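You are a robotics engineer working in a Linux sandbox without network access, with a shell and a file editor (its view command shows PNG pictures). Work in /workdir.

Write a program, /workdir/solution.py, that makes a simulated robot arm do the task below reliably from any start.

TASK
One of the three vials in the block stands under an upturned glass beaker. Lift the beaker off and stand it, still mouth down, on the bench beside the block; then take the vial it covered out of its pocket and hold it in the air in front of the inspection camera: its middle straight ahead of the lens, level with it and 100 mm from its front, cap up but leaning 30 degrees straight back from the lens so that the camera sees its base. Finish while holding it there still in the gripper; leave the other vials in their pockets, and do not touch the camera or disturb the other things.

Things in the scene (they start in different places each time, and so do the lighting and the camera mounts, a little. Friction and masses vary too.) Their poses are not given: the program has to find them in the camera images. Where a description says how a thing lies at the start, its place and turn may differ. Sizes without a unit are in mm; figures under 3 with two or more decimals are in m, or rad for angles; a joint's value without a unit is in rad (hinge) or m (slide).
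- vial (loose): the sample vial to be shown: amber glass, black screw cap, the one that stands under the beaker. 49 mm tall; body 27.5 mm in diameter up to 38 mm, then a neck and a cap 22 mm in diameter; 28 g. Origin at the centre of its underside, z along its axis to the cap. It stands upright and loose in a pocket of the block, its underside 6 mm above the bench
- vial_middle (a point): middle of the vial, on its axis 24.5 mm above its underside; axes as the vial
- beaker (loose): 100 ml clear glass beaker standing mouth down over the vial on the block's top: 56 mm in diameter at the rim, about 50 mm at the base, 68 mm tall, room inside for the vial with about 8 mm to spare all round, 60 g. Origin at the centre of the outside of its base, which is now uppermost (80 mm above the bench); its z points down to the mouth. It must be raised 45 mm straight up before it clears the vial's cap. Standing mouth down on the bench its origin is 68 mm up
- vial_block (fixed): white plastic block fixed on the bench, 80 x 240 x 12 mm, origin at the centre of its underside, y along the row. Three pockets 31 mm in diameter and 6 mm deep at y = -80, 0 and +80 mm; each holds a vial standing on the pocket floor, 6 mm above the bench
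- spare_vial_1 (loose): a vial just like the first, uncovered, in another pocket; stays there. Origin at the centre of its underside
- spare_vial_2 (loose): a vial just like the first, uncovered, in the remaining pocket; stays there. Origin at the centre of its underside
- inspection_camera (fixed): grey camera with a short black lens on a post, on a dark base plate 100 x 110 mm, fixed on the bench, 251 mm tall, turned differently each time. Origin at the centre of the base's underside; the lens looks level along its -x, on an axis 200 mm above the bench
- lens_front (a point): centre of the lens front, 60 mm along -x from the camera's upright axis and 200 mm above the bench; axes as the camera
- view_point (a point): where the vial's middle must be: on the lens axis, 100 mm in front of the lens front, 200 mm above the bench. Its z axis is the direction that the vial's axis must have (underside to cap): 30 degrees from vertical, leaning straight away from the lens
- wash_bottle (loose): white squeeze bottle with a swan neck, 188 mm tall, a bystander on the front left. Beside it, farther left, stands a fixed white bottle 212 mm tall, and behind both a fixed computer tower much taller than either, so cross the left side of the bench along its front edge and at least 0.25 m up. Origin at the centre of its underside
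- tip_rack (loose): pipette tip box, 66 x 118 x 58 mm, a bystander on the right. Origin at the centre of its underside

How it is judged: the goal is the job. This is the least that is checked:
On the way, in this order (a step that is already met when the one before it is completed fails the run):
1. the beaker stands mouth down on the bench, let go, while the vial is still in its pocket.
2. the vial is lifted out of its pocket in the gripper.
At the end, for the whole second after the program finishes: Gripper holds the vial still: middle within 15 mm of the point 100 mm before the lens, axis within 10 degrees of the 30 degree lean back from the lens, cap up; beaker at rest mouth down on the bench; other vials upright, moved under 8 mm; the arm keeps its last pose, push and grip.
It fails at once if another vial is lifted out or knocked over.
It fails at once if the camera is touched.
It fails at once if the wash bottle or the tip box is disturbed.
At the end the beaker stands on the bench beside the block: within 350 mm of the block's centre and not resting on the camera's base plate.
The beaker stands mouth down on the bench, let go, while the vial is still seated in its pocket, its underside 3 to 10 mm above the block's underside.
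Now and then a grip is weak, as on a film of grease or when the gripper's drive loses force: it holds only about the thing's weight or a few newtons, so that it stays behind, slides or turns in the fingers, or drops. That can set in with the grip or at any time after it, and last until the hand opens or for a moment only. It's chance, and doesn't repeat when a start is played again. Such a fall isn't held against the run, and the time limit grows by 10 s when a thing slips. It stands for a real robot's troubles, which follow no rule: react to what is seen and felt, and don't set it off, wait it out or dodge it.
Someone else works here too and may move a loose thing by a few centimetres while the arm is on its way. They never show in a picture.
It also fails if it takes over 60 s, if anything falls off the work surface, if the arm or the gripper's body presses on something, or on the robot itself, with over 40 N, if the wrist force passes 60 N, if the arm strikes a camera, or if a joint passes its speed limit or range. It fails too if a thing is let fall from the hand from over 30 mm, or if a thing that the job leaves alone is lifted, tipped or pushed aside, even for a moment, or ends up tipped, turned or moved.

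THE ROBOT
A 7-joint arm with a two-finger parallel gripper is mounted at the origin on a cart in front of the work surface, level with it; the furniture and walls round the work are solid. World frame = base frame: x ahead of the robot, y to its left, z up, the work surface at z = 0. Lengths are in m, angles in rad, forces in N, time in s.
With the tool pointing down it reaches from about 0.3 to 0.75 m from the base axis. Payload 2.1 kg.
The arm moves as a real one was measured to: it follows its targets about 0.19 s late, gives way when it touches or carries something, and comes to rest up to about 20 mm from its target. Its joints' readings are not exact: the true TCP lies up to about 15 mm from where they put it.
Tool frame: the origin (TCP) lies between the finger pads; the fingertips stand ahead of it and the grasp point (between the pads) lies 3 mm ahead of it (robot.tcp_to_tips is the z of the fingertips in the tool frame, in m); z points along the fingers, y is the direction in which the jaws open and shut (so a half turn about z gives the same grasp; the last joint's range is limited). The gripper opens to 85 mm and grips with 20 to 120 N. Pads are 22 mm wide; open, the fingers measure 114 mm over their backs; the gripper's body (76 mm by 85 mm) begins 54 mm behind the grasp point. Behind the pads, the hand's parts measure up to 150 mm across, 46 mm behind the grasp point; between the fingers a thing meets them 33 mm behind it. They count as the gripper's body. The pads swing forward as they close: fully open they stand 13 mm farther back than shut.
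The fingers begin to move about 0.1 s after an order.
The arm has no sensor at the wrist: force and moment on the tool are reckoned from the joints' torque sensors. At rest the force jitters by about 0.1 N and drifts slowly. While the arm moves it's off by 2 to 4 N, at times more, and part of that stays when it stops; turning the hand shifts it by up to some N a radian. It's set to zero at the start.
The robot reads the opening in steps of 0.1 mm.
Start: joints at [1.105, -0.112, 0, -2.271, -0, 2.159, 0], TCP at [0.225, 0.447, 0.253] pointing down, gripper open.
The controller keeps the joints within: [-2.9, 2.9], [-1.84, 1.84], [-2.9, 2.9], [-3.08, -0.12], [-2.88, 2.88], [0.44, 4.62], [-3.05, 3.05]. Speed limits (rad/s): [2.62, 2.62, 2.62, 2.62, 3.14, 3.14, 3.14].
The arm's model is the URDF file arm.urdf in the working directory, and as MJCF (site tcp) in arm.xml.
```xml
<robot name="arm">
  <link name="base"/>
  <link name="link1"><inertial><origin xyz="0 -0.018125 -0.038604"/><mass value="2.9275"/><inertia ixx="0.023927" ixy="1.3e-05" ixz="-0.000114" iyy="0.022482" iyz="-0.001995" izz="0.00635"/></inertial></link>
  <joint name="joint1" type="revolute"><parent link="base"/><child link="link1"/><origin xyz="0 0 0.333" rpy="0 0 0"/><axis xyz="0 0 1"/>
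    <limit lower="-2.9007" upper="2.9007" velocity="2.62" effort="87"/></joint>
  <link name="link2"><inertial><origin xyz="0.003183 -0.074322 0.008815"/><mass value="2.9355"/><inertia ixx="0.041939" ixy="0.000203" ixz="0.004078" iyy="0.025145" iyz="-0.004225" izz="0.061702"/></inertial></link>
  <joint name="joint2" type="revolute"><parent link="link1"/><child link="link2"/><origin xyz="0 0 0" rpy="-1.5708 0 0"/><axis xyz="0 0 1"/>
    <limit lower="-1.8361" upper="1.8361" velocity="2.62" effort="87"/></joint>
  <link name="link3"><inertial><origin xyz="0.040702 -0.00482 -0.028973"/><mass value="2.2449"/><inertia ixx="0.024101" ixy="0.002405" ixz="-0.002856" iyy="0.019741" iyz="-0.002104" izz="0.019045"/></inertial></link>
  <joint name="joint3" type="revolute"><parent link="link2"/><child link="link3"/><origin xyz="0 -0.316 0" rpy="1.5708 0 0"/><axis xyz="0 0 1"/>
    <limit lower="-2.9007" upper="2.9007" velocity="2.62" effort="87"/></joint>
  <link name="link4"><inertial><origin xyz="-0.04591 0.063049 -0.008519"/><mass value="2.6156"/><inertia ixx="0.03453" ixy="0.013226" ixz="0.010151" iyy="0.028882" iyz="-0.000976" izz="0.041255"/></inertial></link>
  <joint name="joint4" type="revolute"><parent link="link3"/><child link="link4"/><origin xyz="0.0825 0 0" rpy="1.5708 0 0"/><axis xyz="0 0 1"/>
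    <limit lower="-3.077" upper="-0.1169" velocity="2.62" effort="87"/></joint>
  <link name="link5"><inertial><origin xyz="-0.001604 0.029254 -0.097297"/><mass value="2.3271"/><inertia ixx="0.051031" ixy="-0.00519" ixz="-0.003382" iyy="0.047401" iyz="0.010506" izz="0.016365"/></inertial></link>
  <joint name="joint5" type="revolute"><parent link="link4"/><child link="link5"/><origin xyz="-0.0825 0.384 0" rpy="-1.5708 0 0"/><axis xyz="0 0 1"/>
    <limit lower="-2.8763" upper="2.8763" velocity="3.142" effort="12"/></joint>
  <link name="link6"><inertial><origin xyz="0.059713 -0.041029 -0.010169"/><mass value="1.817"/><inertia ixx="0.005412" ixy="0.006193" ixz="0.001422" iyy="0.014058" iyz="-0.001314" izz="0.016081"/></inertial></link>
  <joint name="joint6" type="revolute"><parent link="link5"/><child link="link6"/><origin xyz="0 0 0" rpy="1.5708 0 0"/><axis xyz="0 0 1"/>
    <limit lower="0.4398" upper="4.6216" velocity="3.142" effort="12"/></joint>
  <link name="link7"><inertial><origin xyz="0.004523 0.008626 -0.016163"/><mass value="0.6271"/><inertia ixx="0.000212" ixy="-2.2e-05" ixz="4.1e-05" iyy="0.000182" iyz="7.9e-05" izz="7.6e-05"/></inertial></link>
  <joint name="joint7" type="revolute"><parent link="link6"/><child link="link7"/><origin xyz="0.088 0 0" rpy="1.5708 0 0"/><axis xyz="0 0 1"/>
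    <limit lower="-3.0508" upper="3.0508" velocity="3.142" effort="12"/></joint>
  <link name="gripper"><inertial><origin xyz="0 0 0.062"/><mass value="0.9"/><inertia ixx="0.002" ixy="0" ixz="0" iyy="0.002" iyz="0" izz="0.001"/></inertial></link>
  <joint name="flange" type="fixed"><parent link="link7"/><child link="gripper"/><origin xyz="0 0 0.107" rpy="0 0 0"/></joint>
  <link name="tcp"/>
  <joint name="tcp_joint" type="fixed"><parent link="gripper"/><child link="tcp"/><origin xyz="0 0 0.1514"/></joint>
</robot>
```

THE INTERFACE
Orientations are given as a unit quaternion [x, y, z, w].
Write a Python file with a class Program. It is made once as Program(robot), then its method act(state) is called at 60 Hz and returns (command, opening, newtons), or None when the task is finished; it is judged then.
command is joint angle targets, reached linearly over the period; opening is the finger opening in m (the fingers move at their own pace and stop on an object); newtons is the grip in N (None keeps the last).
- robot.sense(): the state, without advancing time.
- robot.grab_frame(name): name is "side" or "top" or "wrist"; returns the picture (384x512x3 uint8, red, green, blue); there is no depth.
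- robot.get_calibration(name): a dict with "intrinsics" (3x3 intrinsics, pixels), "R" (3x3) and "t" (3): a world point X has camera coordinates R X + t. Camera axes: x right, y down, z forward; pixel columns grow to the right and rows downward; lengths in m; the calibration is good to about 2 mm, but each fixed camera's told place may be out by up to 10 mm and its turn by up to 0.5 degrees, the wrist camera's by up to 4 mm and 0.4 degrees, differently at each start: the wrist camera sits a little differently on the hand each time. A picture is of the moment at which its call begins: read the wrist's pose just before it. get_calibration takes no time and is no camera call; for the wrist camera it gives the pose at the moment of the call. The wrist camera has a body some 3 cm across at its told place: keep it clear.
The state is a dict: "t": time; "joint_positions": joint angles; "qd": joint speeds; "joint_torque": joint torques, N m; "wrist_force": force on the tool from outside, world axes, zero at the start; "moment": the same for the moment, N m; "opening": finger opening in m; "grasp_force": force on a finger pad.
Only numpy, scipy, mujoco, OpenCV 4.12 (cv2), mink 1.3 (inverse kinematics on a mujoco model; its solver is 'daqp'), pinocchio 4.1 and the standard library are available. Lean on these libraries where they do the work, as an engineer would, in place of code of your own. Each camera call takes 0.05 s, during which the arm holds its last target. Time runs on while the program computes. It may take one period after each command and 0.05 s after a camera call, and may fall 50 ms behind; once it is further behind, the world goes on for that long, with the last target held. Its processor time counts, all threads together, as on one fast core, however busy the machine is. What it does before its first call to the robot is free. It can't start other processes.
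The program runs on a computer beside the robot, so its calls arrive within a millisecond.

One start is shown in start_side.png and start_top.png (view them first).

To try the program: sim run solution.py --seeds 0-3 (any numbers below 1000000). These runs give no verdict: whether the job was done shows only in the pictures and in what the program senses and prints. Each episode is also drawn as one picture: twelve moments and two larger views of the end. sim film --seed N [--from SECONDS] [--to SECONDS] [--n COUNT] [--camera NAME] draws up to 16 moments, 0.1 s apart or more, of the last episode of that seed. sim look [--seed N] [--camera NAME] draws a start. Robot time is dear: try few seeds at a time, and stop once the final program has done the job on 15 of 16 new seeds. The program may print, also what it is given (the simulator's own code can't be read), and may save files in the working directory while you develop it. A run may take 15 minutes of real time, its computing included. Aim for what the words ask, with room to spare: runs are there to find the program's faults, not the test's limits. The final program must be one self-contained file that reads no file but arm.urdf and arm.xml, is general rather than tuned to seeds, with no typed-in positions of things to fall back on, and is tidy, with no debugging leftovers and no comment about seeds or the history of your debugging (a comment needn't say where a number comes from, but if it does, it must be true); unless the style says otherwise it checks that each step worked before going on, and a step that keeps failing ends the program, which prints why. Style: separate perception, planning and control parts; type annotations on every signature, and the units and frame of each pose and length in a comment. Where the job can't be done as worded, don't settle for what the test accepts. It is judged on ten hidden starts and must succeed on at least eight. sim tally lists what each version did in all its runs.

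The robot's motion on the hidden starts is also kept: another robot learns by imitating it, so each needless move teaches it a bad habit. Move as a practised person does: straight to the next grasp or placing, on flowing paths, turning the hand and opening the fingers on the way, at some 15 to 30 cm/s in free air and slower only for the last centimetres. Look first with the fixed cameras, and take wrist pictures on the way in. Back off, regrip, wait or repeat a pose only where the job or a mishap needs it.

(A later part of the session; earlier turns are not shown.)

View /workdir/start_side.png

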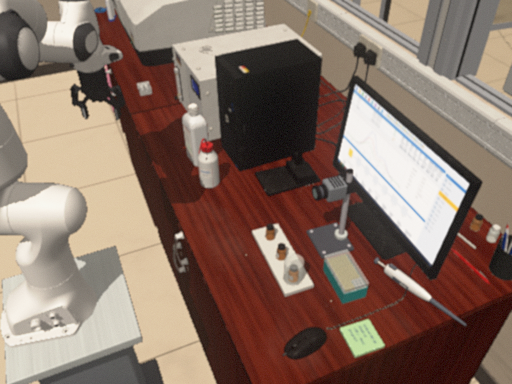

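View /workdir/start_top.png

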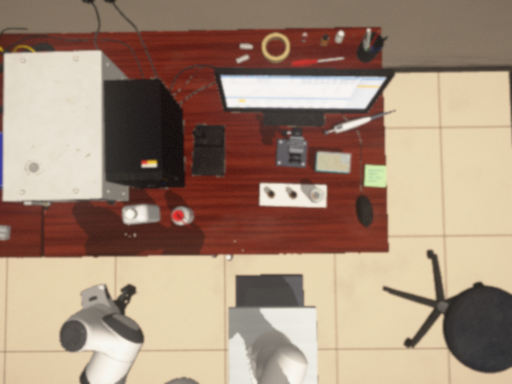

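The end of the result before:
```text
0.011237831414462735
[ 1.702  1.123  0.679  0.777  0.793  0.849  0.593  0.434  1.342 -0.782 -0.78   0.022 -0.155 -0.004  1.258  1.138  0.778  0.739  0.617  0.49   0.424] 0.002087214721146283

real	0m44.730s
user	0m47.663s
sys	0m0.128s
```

```bash
cd /workdir; cat > dev/ctl.py <<'E'
import numpy as np,mujoco,io,contextlib
from plant import *
with contextlib.redirect_stdout(io.StringIO()): from ik import ik,rot
from scipy.interpolate import BSpline
from plot import plot
x=np.load('data/dyn.npy');m=mujoco.MjModel.from_xml_path('arm.xml');d=mujoco.MjData(m)
def fk(q): d.qpos[:]=q;mujoco.mj_forward(m,d);J=np.zeros((6,7));mujoco.mj_jacSite(m,d,J[:3],J[3:],0);return d.site_xpos[0].copy(),J
q=np.array([1.105,-.112,0,-2.271,0,2.159,0]);R=[q];P=np.array([.225,.447,.253,1.105])
for pts,T,w in(([[.35,.3,.3,.6],[.5,-.05,.3,0],[.5,-.05,.2,0],[.5,-.05,.12,0],[.5,-.05,.06,0]],4,.7),([[.5,-.05,.13,0],[.5,-.05,.14,0],[.42,-.08,.14,0],[.42,-.08,.1,0],[.42,-.08,.05,0]],2.5,.7),([[.42,-.08,.13,0],[.5,-.05,.14,0],[.5,-.05,.1,0],[.5,-.05,.04,0]],2,1.5)):
    A=np.array([P]+pts);n=len(A);b=BSpline(np.r_[0,0,0,np.linspace(0,1,n-2),1,1,1],A,3)
    for t in np.arange(0,T+w,1/60):
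        u=min(t/T,1);P=b(u*u*(3-2*u));q=q.copy();q[2]*=.9;q=ik(P[:3],rot(P[3],0),q,.3,1e-3)[0];R.append(q)
R=np.array(R);R[0]=R[1];PR=np.array([fk(r)[0] for r in R]);V=np.gradient(R,axis=0)*60;A=np.gradient(V,axis=0)*60
def sim(kp,ki,ff,x=x,am=1):
    p=Plant(x,R[0]);I=np.zeros(7);q=R[0];E=[];fr=np.zeros(7)
    for k,r in enumerate(R):
        e=R[max(k-6,0)]-q;E.append(fk(q)[0]-PR[max(k-6,0)]);_,J=fk(r)
        K=np.diag(Kq*1.25)+J.T@np.diag([310]*3+[11]*3)@J;D=np.diag(Dq*1.14)+J.T@np.diag([23]*3+[1.2]*3)@J;Ma=np.zeros(7);mujoco.mj_mulM(m,d,Ma,A[k].copy())
        fr+=(np.sign(V[k])-fr)*np.minimum(abs(V[k])/60/.001,.3)
        I+=ki*e/60;q=p.step(r+kp*e+I+np.linalg.solve(K,D@V[k]+am*Ma+ff*np.array([1.2,1.1,.8,.9,.8,.7,.55])*fr))
    return np.array(E)*1e3
o=[]
x2=x.copy();x2[:7]*=.6;x2[7:14]*=-1
for a in((0,0,0),(0,3,0),(.5,4,0),(0,3,.8),(.5,4,.8),(1,5,.8),(.5,2.5,.8)):
    E=sim(*a);E2=sim(*a,x=x2);print(a,np.sqrt((E[180:]**2).mean(0)).round(2),abs(E[180:]).max(0).round(1),abs(E2[180:]).max(0).round(1));o.append((str(a),np.arange(len(E))/60,E))
plot(o,'pics/p.png',H=150)
E
python dev/ctl.py
```

```text
(0, 0, 0) [4.01 4.08 5.17] [ 7.5  9.4 13.5] [4.5 5.5 9.4]
(0, 3, 0) [2.23 2.44 4.78] [ 5.8  9.7 13.5] [3.7 6.2 8. ]
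(0.5, 4, 0) [1.61 1.76 3.25] [4.5 7.2 9. ] [2.6 4.8 5.7]
(0, 3, 0.8) [0.72 1.   1.61] [1.9 4.1 4.9] [2.2 1.4 3.4]
(0.5, 4, 0.8) [0.65 0.94 1.31] [1.8 3.9 4. ] [1.5 1.1 2.9]
(1, 5, 0.8) [1.63 1.63 2.47] [4.2 7.7 6.4] [3.5 7.1 5.1]
(0.5, 2.5, 0.8) [0.53 0.78 1.19] [1.7 4.  4. ] [1.5 1.  2.6]
```

```bash
cd /workdir; cat > dev/fing.py <<'E'
import pickle,cv2,numpy as np
from plot import sheet
D=[pickle.load(open(f'data/s{i}.pkl','rb')) for i in range(16)]
Z=lambda im,u,v,w=64,k=6:cv2.resize(im[v:v+w,u:u+w],None,fx=k,fy=k,interpolation=cv2.INTER_NEAREST)
log,fr=pickle.load(open('data/ex1.pkl','rb'));W=[f[3] for f in fr if f[0]=='wrist']
sheet([Z(D[i]['wrist'][1],u,225) for i in(0,1,4,7) for u in(120,335)]+[Z(W[8],205,85,96,4),Z(W[5],215,160,96,4),Z(W[8],215,175,96,4),Z(W[2],280,120,96,4)],'pics/w.png',4)
def peak(g):
    i=g.argmax();w=g[i-1:i+2];return i+.5+(w[2]-w[0])/w.sum()
o=[]
for d in D:
    im=d['wrist'][1].astype(float)
    e=lambda P:peak(np.linalg.norm(np.diff(P,axis=0),axis=1))
    ul=148+e(im[256:266,148:178].mean(0));ur=338+e(im[256:266,338:370].mean(0))
    vl=228+e(im[228:258,int(ul)-14:int(ul)-4].mean(1));vr=228+e(im[228:258,int(ur)+5:int(ur)+14].mean(1));o.append([ul,ur,vl,vr,ur-ul])
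print(np.round(o,1),np.mean(o,0),(np.max(o,0)+np.min(o,0))/2)
E
python dev/fing.py
```

View /workdir/pics/w.png

```text
[[164.2 356.8 248.5 247.6 192.6]
 [155.7 347.6 246.6 246.6 191.9]
 [164.1 354.5 247.6 248.7 190.4]
 [161.3 354.9 243.6 243.7 193.6]
 [164.6 351.2 238.3 237.7 186.7]
 [165.7 354.5 234.6 235.7 188.8]
 [163.  358.4 245.6 245.7 195.4]
 [159.2 351.7 243.8 243.7 192.5]
 [158.7 351.  244.6 245.7 192.3]
 [165.2 357.7 243.5 243.6 192.5]
 [158.1 346.5 245.6 245.7 188.3]
 [166.  354.9 247.4 248.7 188.9]
 [159.8 354.7 241.9 242.7 194.9]
 [165.6 359.4 244.3 244.7 193.8]
 [164.1 355.9 246.5 246.6 191.8]
 [152.2 347.1 243.5 243.6 194.8]] [161.72739952 353.55317011 244.11911721 244.42124164 191.82577059] [159.14535023 352.95437633 241.52725371 242.22288616 191.01176477]
```

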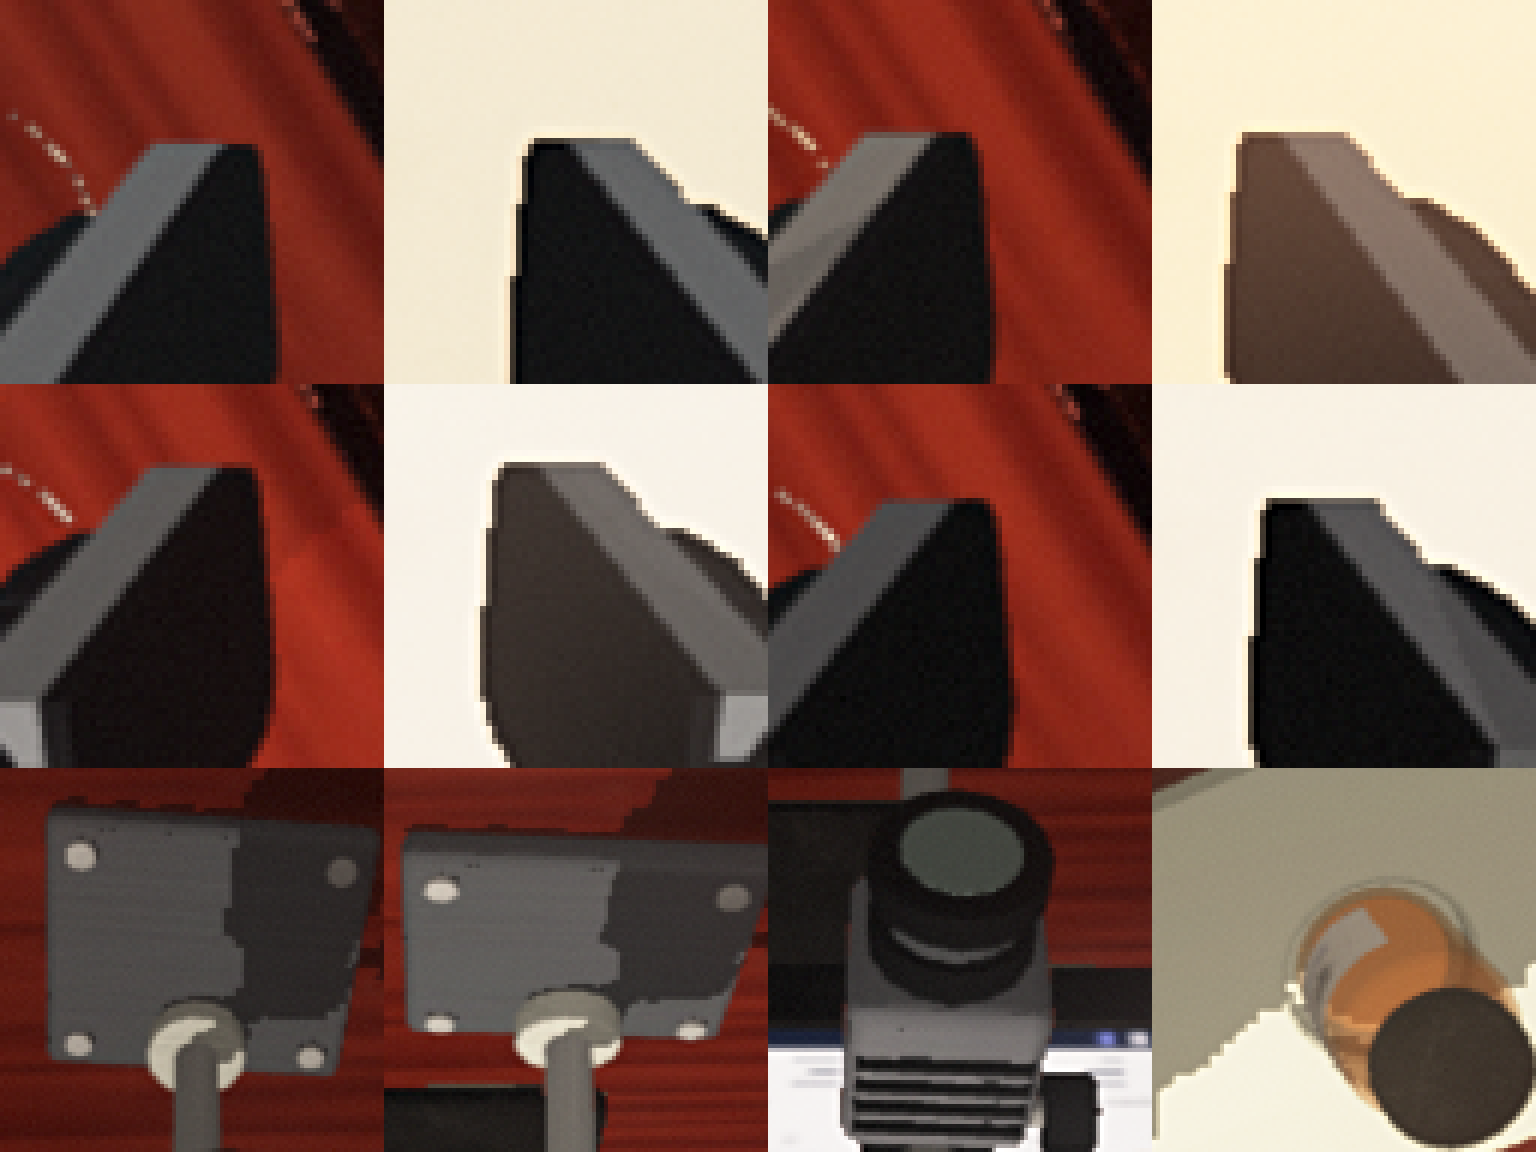

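```bash
cd /workdir; mkdir -p src; cat > src/a_head.py <<'E'
"""Lift a beaker off a vial, stand it on the bench and show the vial to the inspection camera.

Units: lengths in m, angles in rad, forces in N, times in s, image positions in px (column, row).
Frames:
  world  the robot's base frame, z up, the bench at z = 0. The fixed cameras and the joint readings
         disagree on it by up to 2 cm, so the map made with the fixed cameras is shifted to where the
         wrist camera sees it, and all motion is planned in the world of the joint readings.
  tool   origin at the TCP, z along the fingers, y along the jaws, the wrist camera on the -x side.
  block  origin at the centre of the block's underside, y along the row of pockets.
  stand  origin at the centre of the underside of the inspection camera's plate, lens along -x.
"""
from __future__ import annotations

from collections.abc import Callable, Generator, Sequence
from dataclasses import dataclass, field, replace
from functools import cached_property
from typing import Any

import cv2
import mink
import mujoco
import numpy as np
from scipy.interpolate import BPoly, CubicSpline
from scipy.ndimage import uniform_filter1d
from scipy.spatial.transform import Rotation

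Array = np.ndarray
State = dict[str, Any]
Command = tuple[Array, float, float]  # joint targets (rad), opening (m), grip (N)
Steps = Generator[Command, None, Any]

UP = np.array([0.0, 0.0, 1.0])
BLOCK_SIZE = np.array([0.080, 0.240, 0.012])  # m, block frame
POCKET_FLOORS = np.array([[0.0, y, 0.006] for y in (-0.080, 0.0, 0.080)])  # m, block frame
PLATE_SIZE = np.array([0.100, 0.110, 0.010])  # m, stand frame
PLATE_SCREWS = np.array([[x, y, 0.011] for x in (-0.038, 0.038) for y in (-0.043, 0.043)])  # m, stand frame
VIEW_POINT = np.array([-0.160, 0.0, 0.200])  # m, stand frame
VIEW_AXIS = np.array([-np.sin(np.pi / 6), 0.0, np.cos(np.pi / 6)])  # unit vector, stand frame
PAD_CORNER = np.array([-0.0095, 0.0, 0.009])  # m, tool frame: midway between the open pads' corners


class Failure(Exception):
    """A step cannot be completed; the message says why."""


@dataclass(frozen=True)
class Pose:
    """A frame within a parent frame."""

    p: Array  # origin, m, parent frame
    R: Array  # axes as columns, parent frame

    @staticmethod
    def level(p: Sequence[float] | Array, yaw: float) -> Pose:
        """The frame at p (m, parent frame) turned by yaw (rad) about the vertical."""
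        c, s = np.cos(yaw), np.sin(yaw)
        return Pose(np.array(p, float), np.array([[c, -s, 0.0], [s, c, 0.0], [0.0, 0.0, 1.0]]))

    @property
    def yaw(self) -> float:
        """Heading of the x axis, rad, parent frame."""
        return float(np.arctan2(self.R[1, 0], self.R[0, 0]))

    def apply(self, points: Array) -> Array:
        """Points (m) from this frame to the parent frame."""
        return points @ self.R.T + self.p

    def inverse(self) -> Pose:
        return Pose(-self.R.T @ self.p, self.R.T)

    def __matmul__(self, other: Pose) -> Pose:
        return Pose(self.apply(other.p), self.R @ other.R)


@dataclass(frozen=True)
class Placement:
    """Where a round thing is, in the world frame unless its user says otherwise."""

    middle: Array  # m
    axis: Array  # unit vector towards the end that belongs on top

    def moved(self, pose: Pose) -> Placement:
        """The same placement in the parent frame of pose."""
        return Placement(pose.apply(self.middle), pose.R @ self.axis)


def unit(v: Array) -> Array:
    return v / np.maximum(np.linalg.norm(v, axis=-1, keepdims=True), 1e-9)


def distance(a: Array, b: Array) -> float:
    """Distance (m) between two points of one frame."""
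    return float(np.linalg.norm(a - b))


def angle(a: Array, b: Array) -> float:
    """Angle (rad) between two unit vectors of one frame."""
    return float(np.arccos(np.clip(a @ b, -1.0, 1.0)))


E
cat > src/b_see.py <<'E'
# ---------------------------------------------------------------------------------------------------
# Perception
# ---------------------------------------------------------------------------------------------------

CELL = 0.003  # m: side of a cell of the bench map, whose rows run along world x and columns along y
MAP_ORIGIN = np.array([0.25, -0.51])  # m, world xy of the map's first cell
MAP_SHAPE = (220, 340)  # rows and columns; covers the arm's reach


def cell_centres(cells: Array) -> Array:
    """World xy (m) of map cells given as (row, column)."""
    return MAP_ORIGIN + CELL * np.asarray(cells)


def map_values(grid: Array, points: Array) -> Array:
    """The values of a bench map under points (m, world)."""
    cells = np.clip(np.rint((points[..., :2] - MAP_ORIGIN) / CELL).astype(int), 0, np.array(MAP_SHAPE) - 1)
    return grid[cells[..., 0], cells[..., 1]]


def redness(rgb: Array) -> Array:
    """Positive on the red wood of the bench, lit or shaded, and negative on grey and white things."""
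    return rgb[..., 0] - 1.3 * rgb[..., 1] - 4.0


def sample(image: Array, pixels: Array) -> Array:
    """Interpolated image values at an (n, m, 2) array of positions (px)."""
    return cv2.remap(image, pixels.astype(np.float32), None, cv2.INTER_LINEAR, borderMode=cv2.BORDER_REPLICATE)


@dataclass
class View:
    """A picture and the camera that took it."""

    image: Array  # RGB, float32
    K: Array  # intrinsics, px
    camera: Pose  # camera frame in the world, m
    visible: Array  # per pixel: 1 where the scene shows, 0 on the border and behind the gripper

    def project(self, points: Array) -> Array:
        """Image positions (px) of points (m, world)."""
        h = (points.reshape(-1, 3) - self.camera.p) @ (self.camera.R @ self.K.T)
        return (h[:, :2] / np.maximum(h[:, 2:], 1e-3)).reshape(*points.shape[:-1], 2)

    def bench_map(self, height: float) -> Array:
        """The picture laid on the bench map as if all it shows were at one height (m, world z)."""
        to_world = np.array([[0, CELL, MAP_ORIGIN[0]], [CELL, 0, MAP_ORIGIN[1]], [0, 0, height]])
        to_world[:, 2] -= self.camera.p
        return cv2.warpPerspective(self.image, self.K @ self.camera.R.T @ to_world, MAP_SHAPE[::-1],
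                                   flags=cv2.INTER_LINEAR | cv2.WARP_INVERSE_MAP)

    def moved(self, shift: Pose) -> View:
        """The view with its camera displaced by shift (m, world)."""
        return replace(self, camera=shift @ self.camera)


def make_view(calibration: dict[str, Array], picture: Array) -> View:
    visible = np.zeros(picture.shape[:2], np.float32)
    visible[2:-2, 2:-2] = 1.0
    camera = Pose(np.array(calibration["t"]), np.array(calibration["R"])).inverse()
    return View(picture.astype(np.float32), np.array(calibration["intrinsics"]), camera, visible)


def mount_error(view: View, tool: Pose, opening: float) -> Array:
    """How far the wrist camera sits from its told place (m, tool frame), from the wide open fingertips.

    tool is the TCP's pose (m, world) and opening the gap between the pads (m).
    """
    def edge(strip: Array) -> float:
        steps = np.linalg.norm(np.diff(strip, axis=0), axis=1)
        i = int(np.clip(steps.argmax(), 1, len(steps) - 2))
        return i + 0.5 + (steps[i + 1] - steps[i - 1]) / steps[i - 1:i + 2].sum()

    told = view.project(tool.apply(PAD_CORNER + np.outer([-0.5, 0.5], [0.0, opening, 0.0])))
    corners = []
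    for (u, v), outward in zip(sorted(np.rint(told).astype(int).tolist()), (-1, 1)):
        column = u - 15 + edge(view.image[v + 14:v + 22, u - 15:u + 16].mean(axis=0)) + outward
        middle = round(column) + 8 * outward
        row = v - 14 + edge(view.image[v - 14:v + 15, middle - 4:middle + 5].mean(axis=1))
        corners.append(np.linalg.solve(view.K, [column, row, 1.0]))
    depth = opening / distance(*corners)
    seen = view.camera.apply(depth * np.mean(corners, axis=0))
    error = PAD_CORNER - tool.inverse().apply(seen)
    return error if np.linalg.norm(error) < 0.007 else np.zeros(3)


def box_edges(view: View, pose: Pose, size: Array, reach: float, brightness: float) -> tuple[Array, Array, Array]:
    """Where the outline of a flat grey or white box meets the wood, within reach (px) of where pose puts it.

    pose (world) and size are in m; brightness is the least green level of the box. Returns outline points
    (m, box frame), their outward image normals and the image positions (px) found for them.
    """
    eye = pose.inverse().apply(view.camera.p)
    points, outward, along = [], [], []
    for axis in (0, 1):
        for sign in (-1.0, 1.0):
            side = np.zeros((24, 3))
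            side[:, axis] = sign * size[axis] / 2
            side[:, 1 - axis] = np.linspace(-1, 1, len(side)) * (size[1 - axis] / 2 - 0.010)
            side[:, 2] = 0.0 if sign * eye[axis] > size[axis] / 2 else size[2]
            points.append(side)
            outward.append(side + 1e-3 * sign * np.eye(3)[axis])
            along.append(side + 1e-3 * np.eye(3)[1 - axis])
    pixels, beyond, ahead = (view.project(pose.apply(np.vstack(p))) for p in (points, outward, along))
    normals = unit(ahead - pixels)[:, ::-1] * [1, -1]
    normals *= np.sign(np.sum(normals * (beyond - pixels), axis=1, keepdims=True))
    offsets = np.arange(-reach - 2, reach + 2.1, 0.5)
    lines = pixels[:, None] + offsets[:, None] * normals[:, None]
    colours, visible = sample(view.image, lines), sample(view.visible, lines) > 0.99
    red = redness(colours)
    crossing = ((red[:, 4:-5] <= 0) & (red[:, 5:-4] > 0) & (red[:, :-9] < 0) & (red[:, 9:] > 0)
                & (colours[:, :-9, 1] > brightness) & visible[:, :-9] & visible[:, 9:])
    found = np.flatnonzero(crossing.any(axis=1))
    nearest = 4 + np.where(crossing, np.abs(offsets[4:-5]), np.inf)[found].argmin(axis=1)
    window = nearest[:, None] + np.arange(-4, 6)
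    steps = np.sum(np.diff(colours[found[:, None], window], axis=1) ** 2, axis=2)
    shifts = np.sum(steps * (offsets[window[:, 1:]] - 0.25), axis=1) / steps.sum(axis=1)
    return np.vstack(points)[found], normals[found], pixels[found] + shifts[:, None] * normals[found]


def fit_box(views: Sequence[View], guess: Pose, size: Array, brightness: float, reaches: Sequence[float],
            height_spread: float) -> Pose | None:
    """Refine the pose (m, world) of a level box on its outline; None if too little of it is seen.

    height_spread (m) is how far the guess's height may be out; see box_edges for the other arguments.
    """
    start = np.r_[guess.p, guess.yaw]
    prior = np.diag(1.0 / np.array([0.02, 0.02, height_spread, 0.05]) ** 2)
    x = start.copy()

    def misfit(values: Array) -> Array:
        pose = Pose.level(values[:3], values[3])
        return np.concatenate([np.sum((view.project(pose.apply(points)) - pixels) * normals, axis=1)
                               for view, (points, normals, pixels) in zip(views, edges)])

    for reach in reaches:
        edges = [box_edges(view, Pose.level(x[:3], x[3]), size, reach, brightness) for view in views]
        for _ in range(3):
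            errors = misfit(x)
            jacobian = np.array([misfit(x + step) - errors for step in 1e-5 * np.eye(4)]) / 1e-5
            weighted = jacobian / (1.0 + (errors / (0.2 * reach)) ** 2)
            x -= np.linalg.solve(weighted @ jacobian.T + prior, weighted @ errors + prior @ (x - start))
    return Pose.level(x[:3], x[3]) if np.sum(np.abs(misfit(x)) < 1.0) >= 36 else None


def find_block(top: View) -> Pose:
    """Pose (m, world) of the block: the white rectangle of its size."""
    colours = top.bench_map(BLOCK_SIZE[2])
    white = ((redness(colours) < 0) & (colours.min(axis=2) > 110)).astype(np.uint8)
    boxes = [cv2.boxPoints(cv2.minAreaRect(outline))
             for outline in cv2.findContours(white, cv2.RETR_LIST, cv2.CHAIN_APPROX_SIMPLE)[0]]
    for box in boxes:
        corners = cell_centres(box[:, ::-1])
        across, along = sorted(np.diff(corners[:3], axis=0), key=np.linalg.norm)
        if np.abs(np.linalg.norm([across, along], axis=1) - BLOCK_SIZE[:2]).max() < 0.02:
            across *= np.copysign(1.0, across[0])
            guess = Pose.level([*corners.mean(axis=0), 0.0], np.arctan2(across[1], across[0]))
            if block := fit_box([top], guess, BLOCK_SIZE, 60, (4, 2), 1e-5):
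                return block
    raise Failure("the vial block is not in the top picture")


def find_covered_pocket(top: View, block: Pose) -> int:
    """Index of the pocket of the block (m, world) whose black cap looks pale through the beaker."""
    patch = np.array([[x, y, VIAL.height] for x in np.linspace(-0.006, 0.006, 5) for y in np.linspace(-0.006, 0.006, 5)])
    caps = sample(top.image, top.project(block.apply(POCKET_FLOORS[:, None] + patch)))[..., 1].min(axis=1)
    second, palest = np.argsort(caps)[1:]
    if caps[palest] - caps[second] < 20:
        raise Failure("no vial looks covered by the beaker")
    return int(palest)


def find_stand(views: Sequence[View]) -> Pose:
    """Pose (m, world) of the inspection camera: a dark plate on the wood with a bright screw in each corner."""
    plate, spots = np.zeros(MAP_SHAPE, np.float32), np.zeros(MAP_SHAPE, np.float32)
    for view in views:
        colours = view.bench_map(PLATE_SIZE[2])
        plate += redness(colours) < 0
        spots += np.minimum(cv2.morphologyEx(colours[..., 1], cv2.MORPH_TOPHAT, np.ones((7, 7))) / 60.0, 1.0)
    grid = CELL * np.dstack([*np.mgrid[-30:31, -30:31], np.zeros((61, 61))])
    best_score, guess = -np.inf, None
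    for yaw in np.radians(np.arange(-44, 45, 4)):
        local = Pose.level(np.zeros(3), -yaw).apply(grid)[..., :2]
        outside = (np.abs(local) - PLATE_SIZE[:2] / 2).max(axis=2)
        to_screw = np.linalg.norm(np.abs(local) - PLATE_SCREWS[-1, :2], axis=2)
        score = sum(cv2.filter2D(feature, -1, plus / plus.sum() - minus / minus.sum()) for feature, plus, minus in (
            (plate, outside < 0, (outside > 0) & (outside < 0.012)),
            (spots, to_screw < 0.004, (to_screw > 0.007) & (to_screw < 0.011))))
        if score.max() > best_score:
            best_score = score.max()
            guess = Pose.level([*cell_centres(np.unravel_index(score.argmax(), MAP_SHAPE)), 0.0], yaw)
    stand = fit_box(views, guess, PLATE_SIZE, 10, (3, 2), 1e-5)
    if stand is None:
        raise Failure("the inspection camera is not in the fixed cameras' pictures")
    return stand


def find_wash_bottle(top: View) -> Array | None:
    """Foot (m, world) of the wash bottle, whose red cap is an island of red in its white shoulder."""
    colours = top.bench_map(0.15)
    _, labels, stats, centres = cv2.connectedComponentsWithStats(
        cv2.erode((redness(colours) > 40).astype(np.uint8), np.ones((3, 3))))
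    islands = [i for i, (_, _, width, height, area) in enumerate(stats) if area > 20 and max(width, height) < 22]
    ring = 0.024 * np.array([[np.cos(a), np.sin(a)] for a in np.linspace(0, 2 * np.pi, 16)])
    feet = [cell_centres(centres[i, ::-1]) for i in islands]
    whiteness = [map_values(colours[..., 1], foot + ring).mean() for foot in feet]
    return np.r_[feet[np.argmax(whiteness)], 0.0] if max(whiteness, default=0.0) > 70 else None


def find_free_bench(top: View) -> Array:
    """Bench map of the distance (m) to the nearest place that is not bare wood."""
    wood = (redness(top.bench_map(0.0)) > 0).astype(np.uint8)
    wood = cv2.morphologyEx(cv2.medianBlur(wood, 3), cv2.MORPH_CLOSE, np.ones((4, 4)))
    return CELL * cv2.distanceTransform(wood, cv2.DIST_L2, 5)


E
cat > dev/t1.py <<'E'
import pickle,time,sys,types
open('dev/part.py','w').write(open('src/a_head.py').read()+open('src/b_see.py').read()+'import types\nVIAL=types.SimpleNamespace(height=.049)')
from part import *
from plot import sheet
cv2.setNumThreads(1)
np.set_printoptions(suppress=True,linewidth=200,precision=1)
F=lambda p:None if p is None else np.r_[p.p*1e3,np.degrees(p.yaw)]
m=mujoco.MjModel.from_xml_path('arm.xml');dd=mujoco.MjData(m)
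def fk(q): dd.qpos[:]=q;mujoco.mj_kinematics(m,dd);return Pose(dd.site_xpos[0].copy(),dd.site_xmat[0].reshape(3,3).copy())
o=[]
for i in range(16):
    d=pickle.load(open(f'data/s{i}.pkl','rb'));t0=time.process_time();top,side,w=[make_view(*d[n]) for n in('top','side','wrist')]
    b=find_block(top);bs=fit_box([side],b,BLOCK_SIZE,60,(12,5,2),1e-5);side=side.moved(b@bs.inverse());s=find_stand([top,side]);bo=find_wash_bottle(top);fr=find_free_bench(top);t1=time.process_time()-t0
    print(i,F(b),F(bs)-F(b),find_covered_pocket(top,b),F(s),[None if (x:=fit_box([v],s,PLATE_SIZE,10,(2,2),1e-5)) is None else (F(x)-F(s))[[0,1,3]].round(1).tolist() for v in(top,side)],bo*1e3,mount_error(w,fk(d['st']['joint_positions']),.0854)*1e3,round(t1,2))
    im=top.bench_map(0).astype('u1');im[fr==0,2]=255;o.append(im[::-1,::-1])
    if i==1:
        oo=[]
        for n,st,c,im in pickle.load(open('data/ex1.pkl','rb'))[1][3:]:
            v=make_view(c,im);T=fk(st['joint_positions']);v=v.moved(Pose(T.R@mount_error(w,fk(d['st']['joint_positions']),.0854),np.eye(3)))
            t0=time.process_time();x=fit_box([v],b,BLOCK_SIZE,60,(30,10,4,2),.02);t1=time.process_time()-t0;y=fit_box([v],s,PLATE_SIZE,10,(14,6,3,2),.02);print('   ',F(x),F(y),round(t1,3))
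            if y:
                z=cv2.resize(im,None,fx=3,fy=3)
                for p in v.project(y.apply(np.vstack([PLATE_SCREWS,[-.06,0,.2],[[a*.05,c*.055,h] for a in(-1,1) for c in(-1,1) for h in(0,.01)]]))): cv2.circle(z,tuple((p*3+1.5).astype(int)),2,(0,255,0),-1)
                oo.append(z[250:1100,550:1000])
        sheet(oo,'pics/p.png',4)
sheet(o,'pics/w.png',4)
E
OMP_NUM_THREADS=1 python dev/t1.py
```

View /workdir/pics/w.png

View /workdir/pics/p.png

```text
0 [496.1 -74.5   0.  -18.4] [-11.1   0.5   0.    0. ] 1 [704.5 -84.6  -0.    5.6] [[0.1, 0.2, 0.7], [-0.0, -0.1, -0.3]] [429.2 328.4   0. ] [-1.5  2.3  1.7] 0.4
1 [496.6   9.3   0.   24.6] [  9.3 -20.6  -0.   -0.5] 1 [701.4  25.5   0.   -4.3] [[0.1, -0.1, -0.2], [0.1, 1.5, 0.0]] [ 803.1 -253.7    0. ] [-1.1 -1.6  1. ] 0.35
    [512.  -10.1   7.9  24.9] None 0.006
    None None 0.006
    None None 0.006
    None None 0.005
    [511.1  -5.9   7.6  24.8] [720.4  11.    8.6  -5. ] 0.005
    [501.8  -7.1   2.9  25.1] [714.7  15.3  -0.4  -4.5] 0.006
    [513.9  -5.9   9.4  24.6] [723.1   8.   10.5  -5.9] 0.005
    None None 0.004
2 [513.2 -76.6   0.  -19.7] [1.  9.5 0.  0.3] 1 [718.9 -10.6   0.   15.8] [[0.0, -0.7, 0.3], [3.0, 1.7, -0.4]] [478.7 302.9   0. ] [-2.1  1.8  0.3] 0.26
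3 [590.5 -80.6   0.   -5.5] [ 5.7  7.  -0.  -0.3] 2 [717.5 -58.8  -0.   -8.6] [[1.1, 0.0, 0.2], [-0.9, -0.0, -0.5]] [431.9 274.9   0. ] [0.7 1.2 1.8] 0.34
4 [482.5  -3.3   0.  -21. ] [ 3.4 -5.6  0.   0.5] 1 [697.9  68.4   0.    7.1] [[-1.0, -0.2, -0.7], [1.2, 1.3, -1.0]] [430.5 304.5   0. ] [ 1.1  1.2 -3.5] 0.33
Traceback (most recent call last):
  File "/workdir/dev/t1.py", line 14, in <module>
    print(i,F(b),F(bs)-F(b),find_covered_pocket(top,b),F(s),[None if (x:=fit_box([v],s,PLATE_SIZE,10,(2,2),1e-5)) is None else (F(x)-F(s))[[0,1,3]].round(1).tolist() for v in(top,side)],bo*1e3,mount_error(w,fk(d['st']['joint_positions']),.0854)*1e3,round(t1,2))
                                                                                                                                                                                          ~~^~~~
TypeError: unsupported operand type(s) for *: 'NoneType' and 'float'
```

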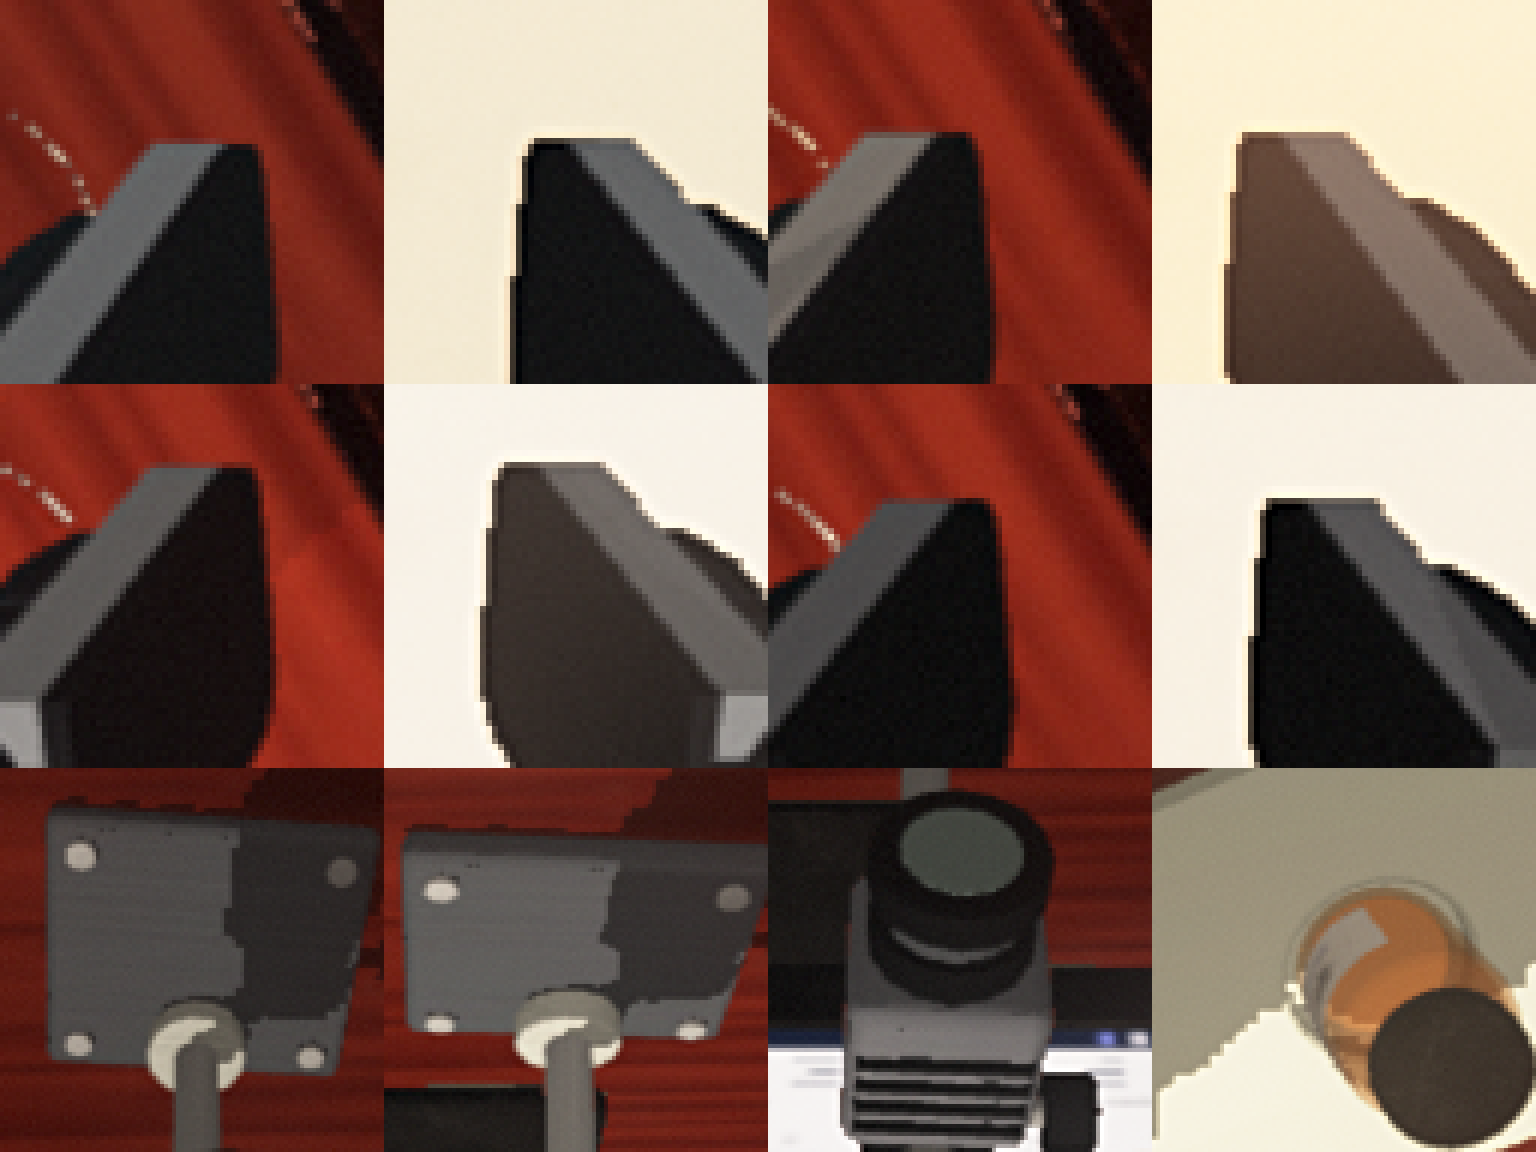

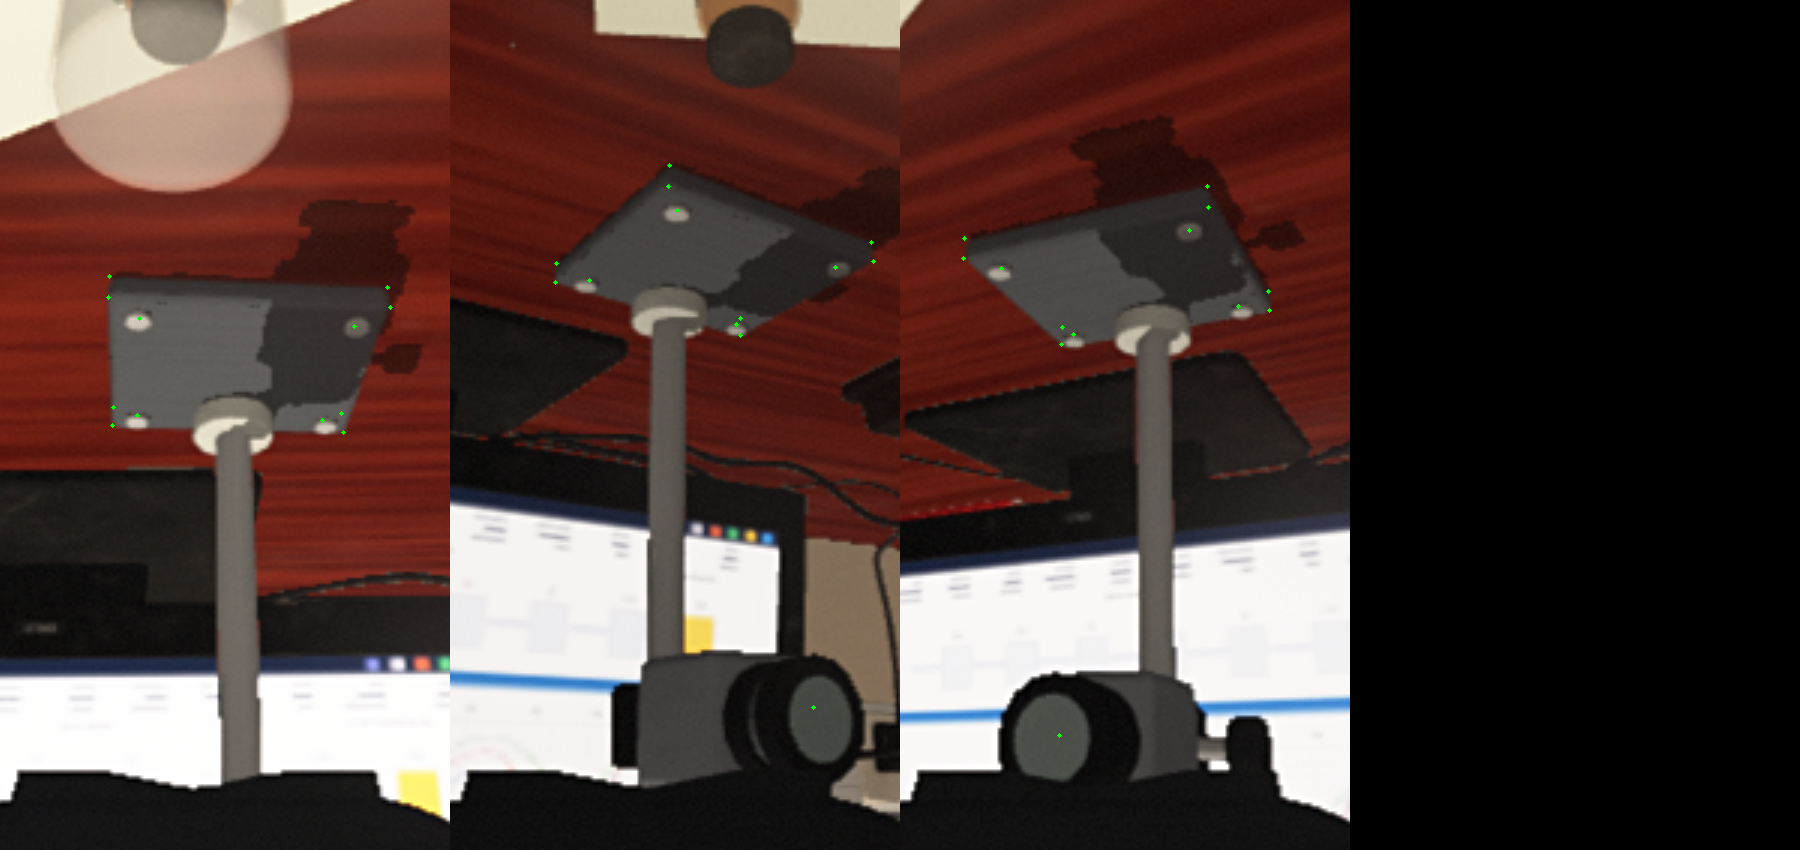

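```bash
cd /workdir; python - <<'E'
s=open('src/b_see.py').read()
a=s.index('def find_wash_bottle');b=s.index('def find_free_bench')
s=s[:a]+'''def find_wash_bottle(top: View) -> Array:
    """Foot (m, world) of the wash bottle: under the bright red cap that has a pale shoulder round it."""
    colours = top.bench_map(0.15)
    cap = cv2.blur(colours[..., 0] - colours[..., 1], (5, 5))
    shoulder = cv2.blur(np.minimum(colours[..., 1], 130.0), (17, 17))
    return np.r_[cell_centres(np.unravel_index((cap + 1.5 * shoulder).argmax(), MAP_SHAPE)), 0.0]


'''+s[b:]
s=s.replace("np.arange(-44, 45, 4)","np.arange(-42, 43, 6)")
open('src/b_see.py','w').write(s)
s=open('src/a_head.py').read()
s=s.replace("0.110, 0.010]","0.110, 0.009]").replace("(-0.038, 0.038)","(-0.039, 0.039)")
open('src/a_head.py','w').write(s)
E
OMP_NUM_THREADS=1 python dev/t1.py
```

View /workdir/pics/w.png

View /workdir/pics/film_17_1.png

```text
0 [496.1 -74.5   0.  -18.4] [-11.1   0.5   0.    0. ] 1 [704.6 -84.4   0.    5.9] [[0.1, -0.1, 0.4], [-0.3, 0.3, -0.8]] [436. 324.   0.] [-1.5  2.3  1.7] 0.17
1 [496.6   9.3   0.   24.6] [  9.3 -20.6  -0.   -0.5] 1 [701.4  25.6   0.   -4.9] [[0.0, -0.2, 0.1], [-0.1, 1.1, 0.6]] [424. 318.   0.] [-1.1 -1.6  1. ] 0.17
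    [512.  -10.1   7.9  24.9] None 0.007
    None None 0.006
    None None 0.006
    None None 0.006
    [511.1  -5.9   7.6  24.8] [719.3  11.1   9.4  -5. ] 0.006
    [501.8  -7.1   2.9  25.1] [711.6  13.7   1.9  -4.6] 0.006
    [513.9  -5.9   9.4  24.6] [699.8   9.8  10.5  -5.8] 0.006
    None None 0.006
2 [513.2 -76.6   0.  -19.7] [1.  9.5 0.  0.3] 1 [719.6 -10.    0.   16.5] [[-0.6, -1.3, -0.3], [2.1, 1.5, -0.9]] [484. 300.   0.] [-2.1  1.8  0.3] 0.26
3 [590.5 -80.6   0.   -5.5] [ 5.7  7.  -0.  -0.3] 2 [717.4 -58.8  -0.   -8.3] [[1.2, -0.0, 0.0], [-0.8, -0.1, -0.7]] [436. 270.   0.] [0.7 1.2 1.8] 0.18
4 [482.5  -3.3   0.  -21. ] [ 3.4 -5.6  0.   0.5] 1 [697.7  68.4   0.    5.8] [[-0.8, -0.2, 0.2], [1.4, 0.8, -0.4]] [436. 300.   0.] [ 1.1  1.2 -3.5] 0.17
5 [504.5  76.8   0.   -8. ] [-0.3  9.9  0.   0.5] 0 [661.3  24.   -0.   15.7] [[-1.0, 0.0, -0.8], [0.8, -0.2, -0.3]] [460. 300.   0.] [ 2.9  2.2 -2.3] 0.17
6 [591.1  10.3   0.   30. ] [11.  16.6  0.  -0.4] 2 [738.9  64.7   0.  -11. ] [[-0.6, -0.2, 0.1], [0.7, 0.8, 0.4]] [460. 318.   0.] [0.4 2.4 3.2] 0.17
7 [481.3  42.    0.  -19.4] [-7.8 10.6  0.  -0.2] 1 [737.7 -48.7  -0.    6.1] [[-0.1, -0.0, 0.2], [0.0, 0.1, -0.1]] [430. 294.   0.] [0.3 0.1 1.2] 0.16
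8 [487.  100.5   0.   20. ] [ 2.6 -6.9 -0.   0.4] 2 [725.7  31.7  -0.   -6.1] [[1.3, 0.7, 0.3], [-0.9, -1.4, -0.5]] [457. 297.   0.] [-0.3 -0.1  1. ] 0.17
9 [ 488.6 -110.2    0.    11.8] [-18.    5.7  -0.    0.2] 0 [703.7 -79.8  -0.   19.1] [[0.5, -0.3, -0.5], [-0.6, -0.0, 0.7]] [436. 261.   0.] [0.4 2.7 1. ] 0.17
10 [ 493.8 -124.4    0.   -24.8] [-1.2  9.6  0.   0.3] 1 [732.2 -35.2   0.   -6.8] [[-1.0, -0.9, 0.2], [1.5, 1.3, -0.9]] [463. 297.   0.] [-1.7 -1.3 -1.4] 0.17
11 [424.3  -5.6   0.  -22.5] [15.6  7.4  0.   0.2] 2 [681.7  60.    0.    4.3] [[-2.9, -2.6, -0.6], [3.4, 2.9, -0.9]] [412. 342.   0.] [-2.6  2.3 -0.8] 0.2
12 [445.1 108.8   0.  -15.7] [-10.4  -0.8   0.    0.5] 2 [701.2   7.3   0.   18.6] [[0.0, -0.0, -0.2], [0.3, 0.7, 0.5]] [487. 336.   0.] [1.6 0.9 2.5] 0.17
13 [485.2  82.9   0.   -9.1] [-13.1  -1.4   0.    0.1] 0 [683.8   5.2  -0.   18.7] [[-0.1, -0.0, -0.1], [0.1, 0.2, 0.3]] [439. 336.   0.] [0.4 3.2 2.1] 0.18
14 [557.1  93.3   0.    9.8] [ -1.6 -12.5  -0.   -0.1] 2 [709.7 -53.8   0.   12.3] [[-0.7, -0.1, 0.2], [0.6, 0.5, -0.7]] [466. 282.   0.] [-1.1  2.1  1. ] 0.18
15 [500.5   7.2   0.  -27.8] [-2.5 -3.9  0.  -0.3] 1 [712.3 -89.8   0.   -0.9] [[-0.4, -0.4, 0.6], [0.3, 1.6, -0.3]] [478. 327.   0.] [ 1.1 -2.4  2.7] 0.17
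```

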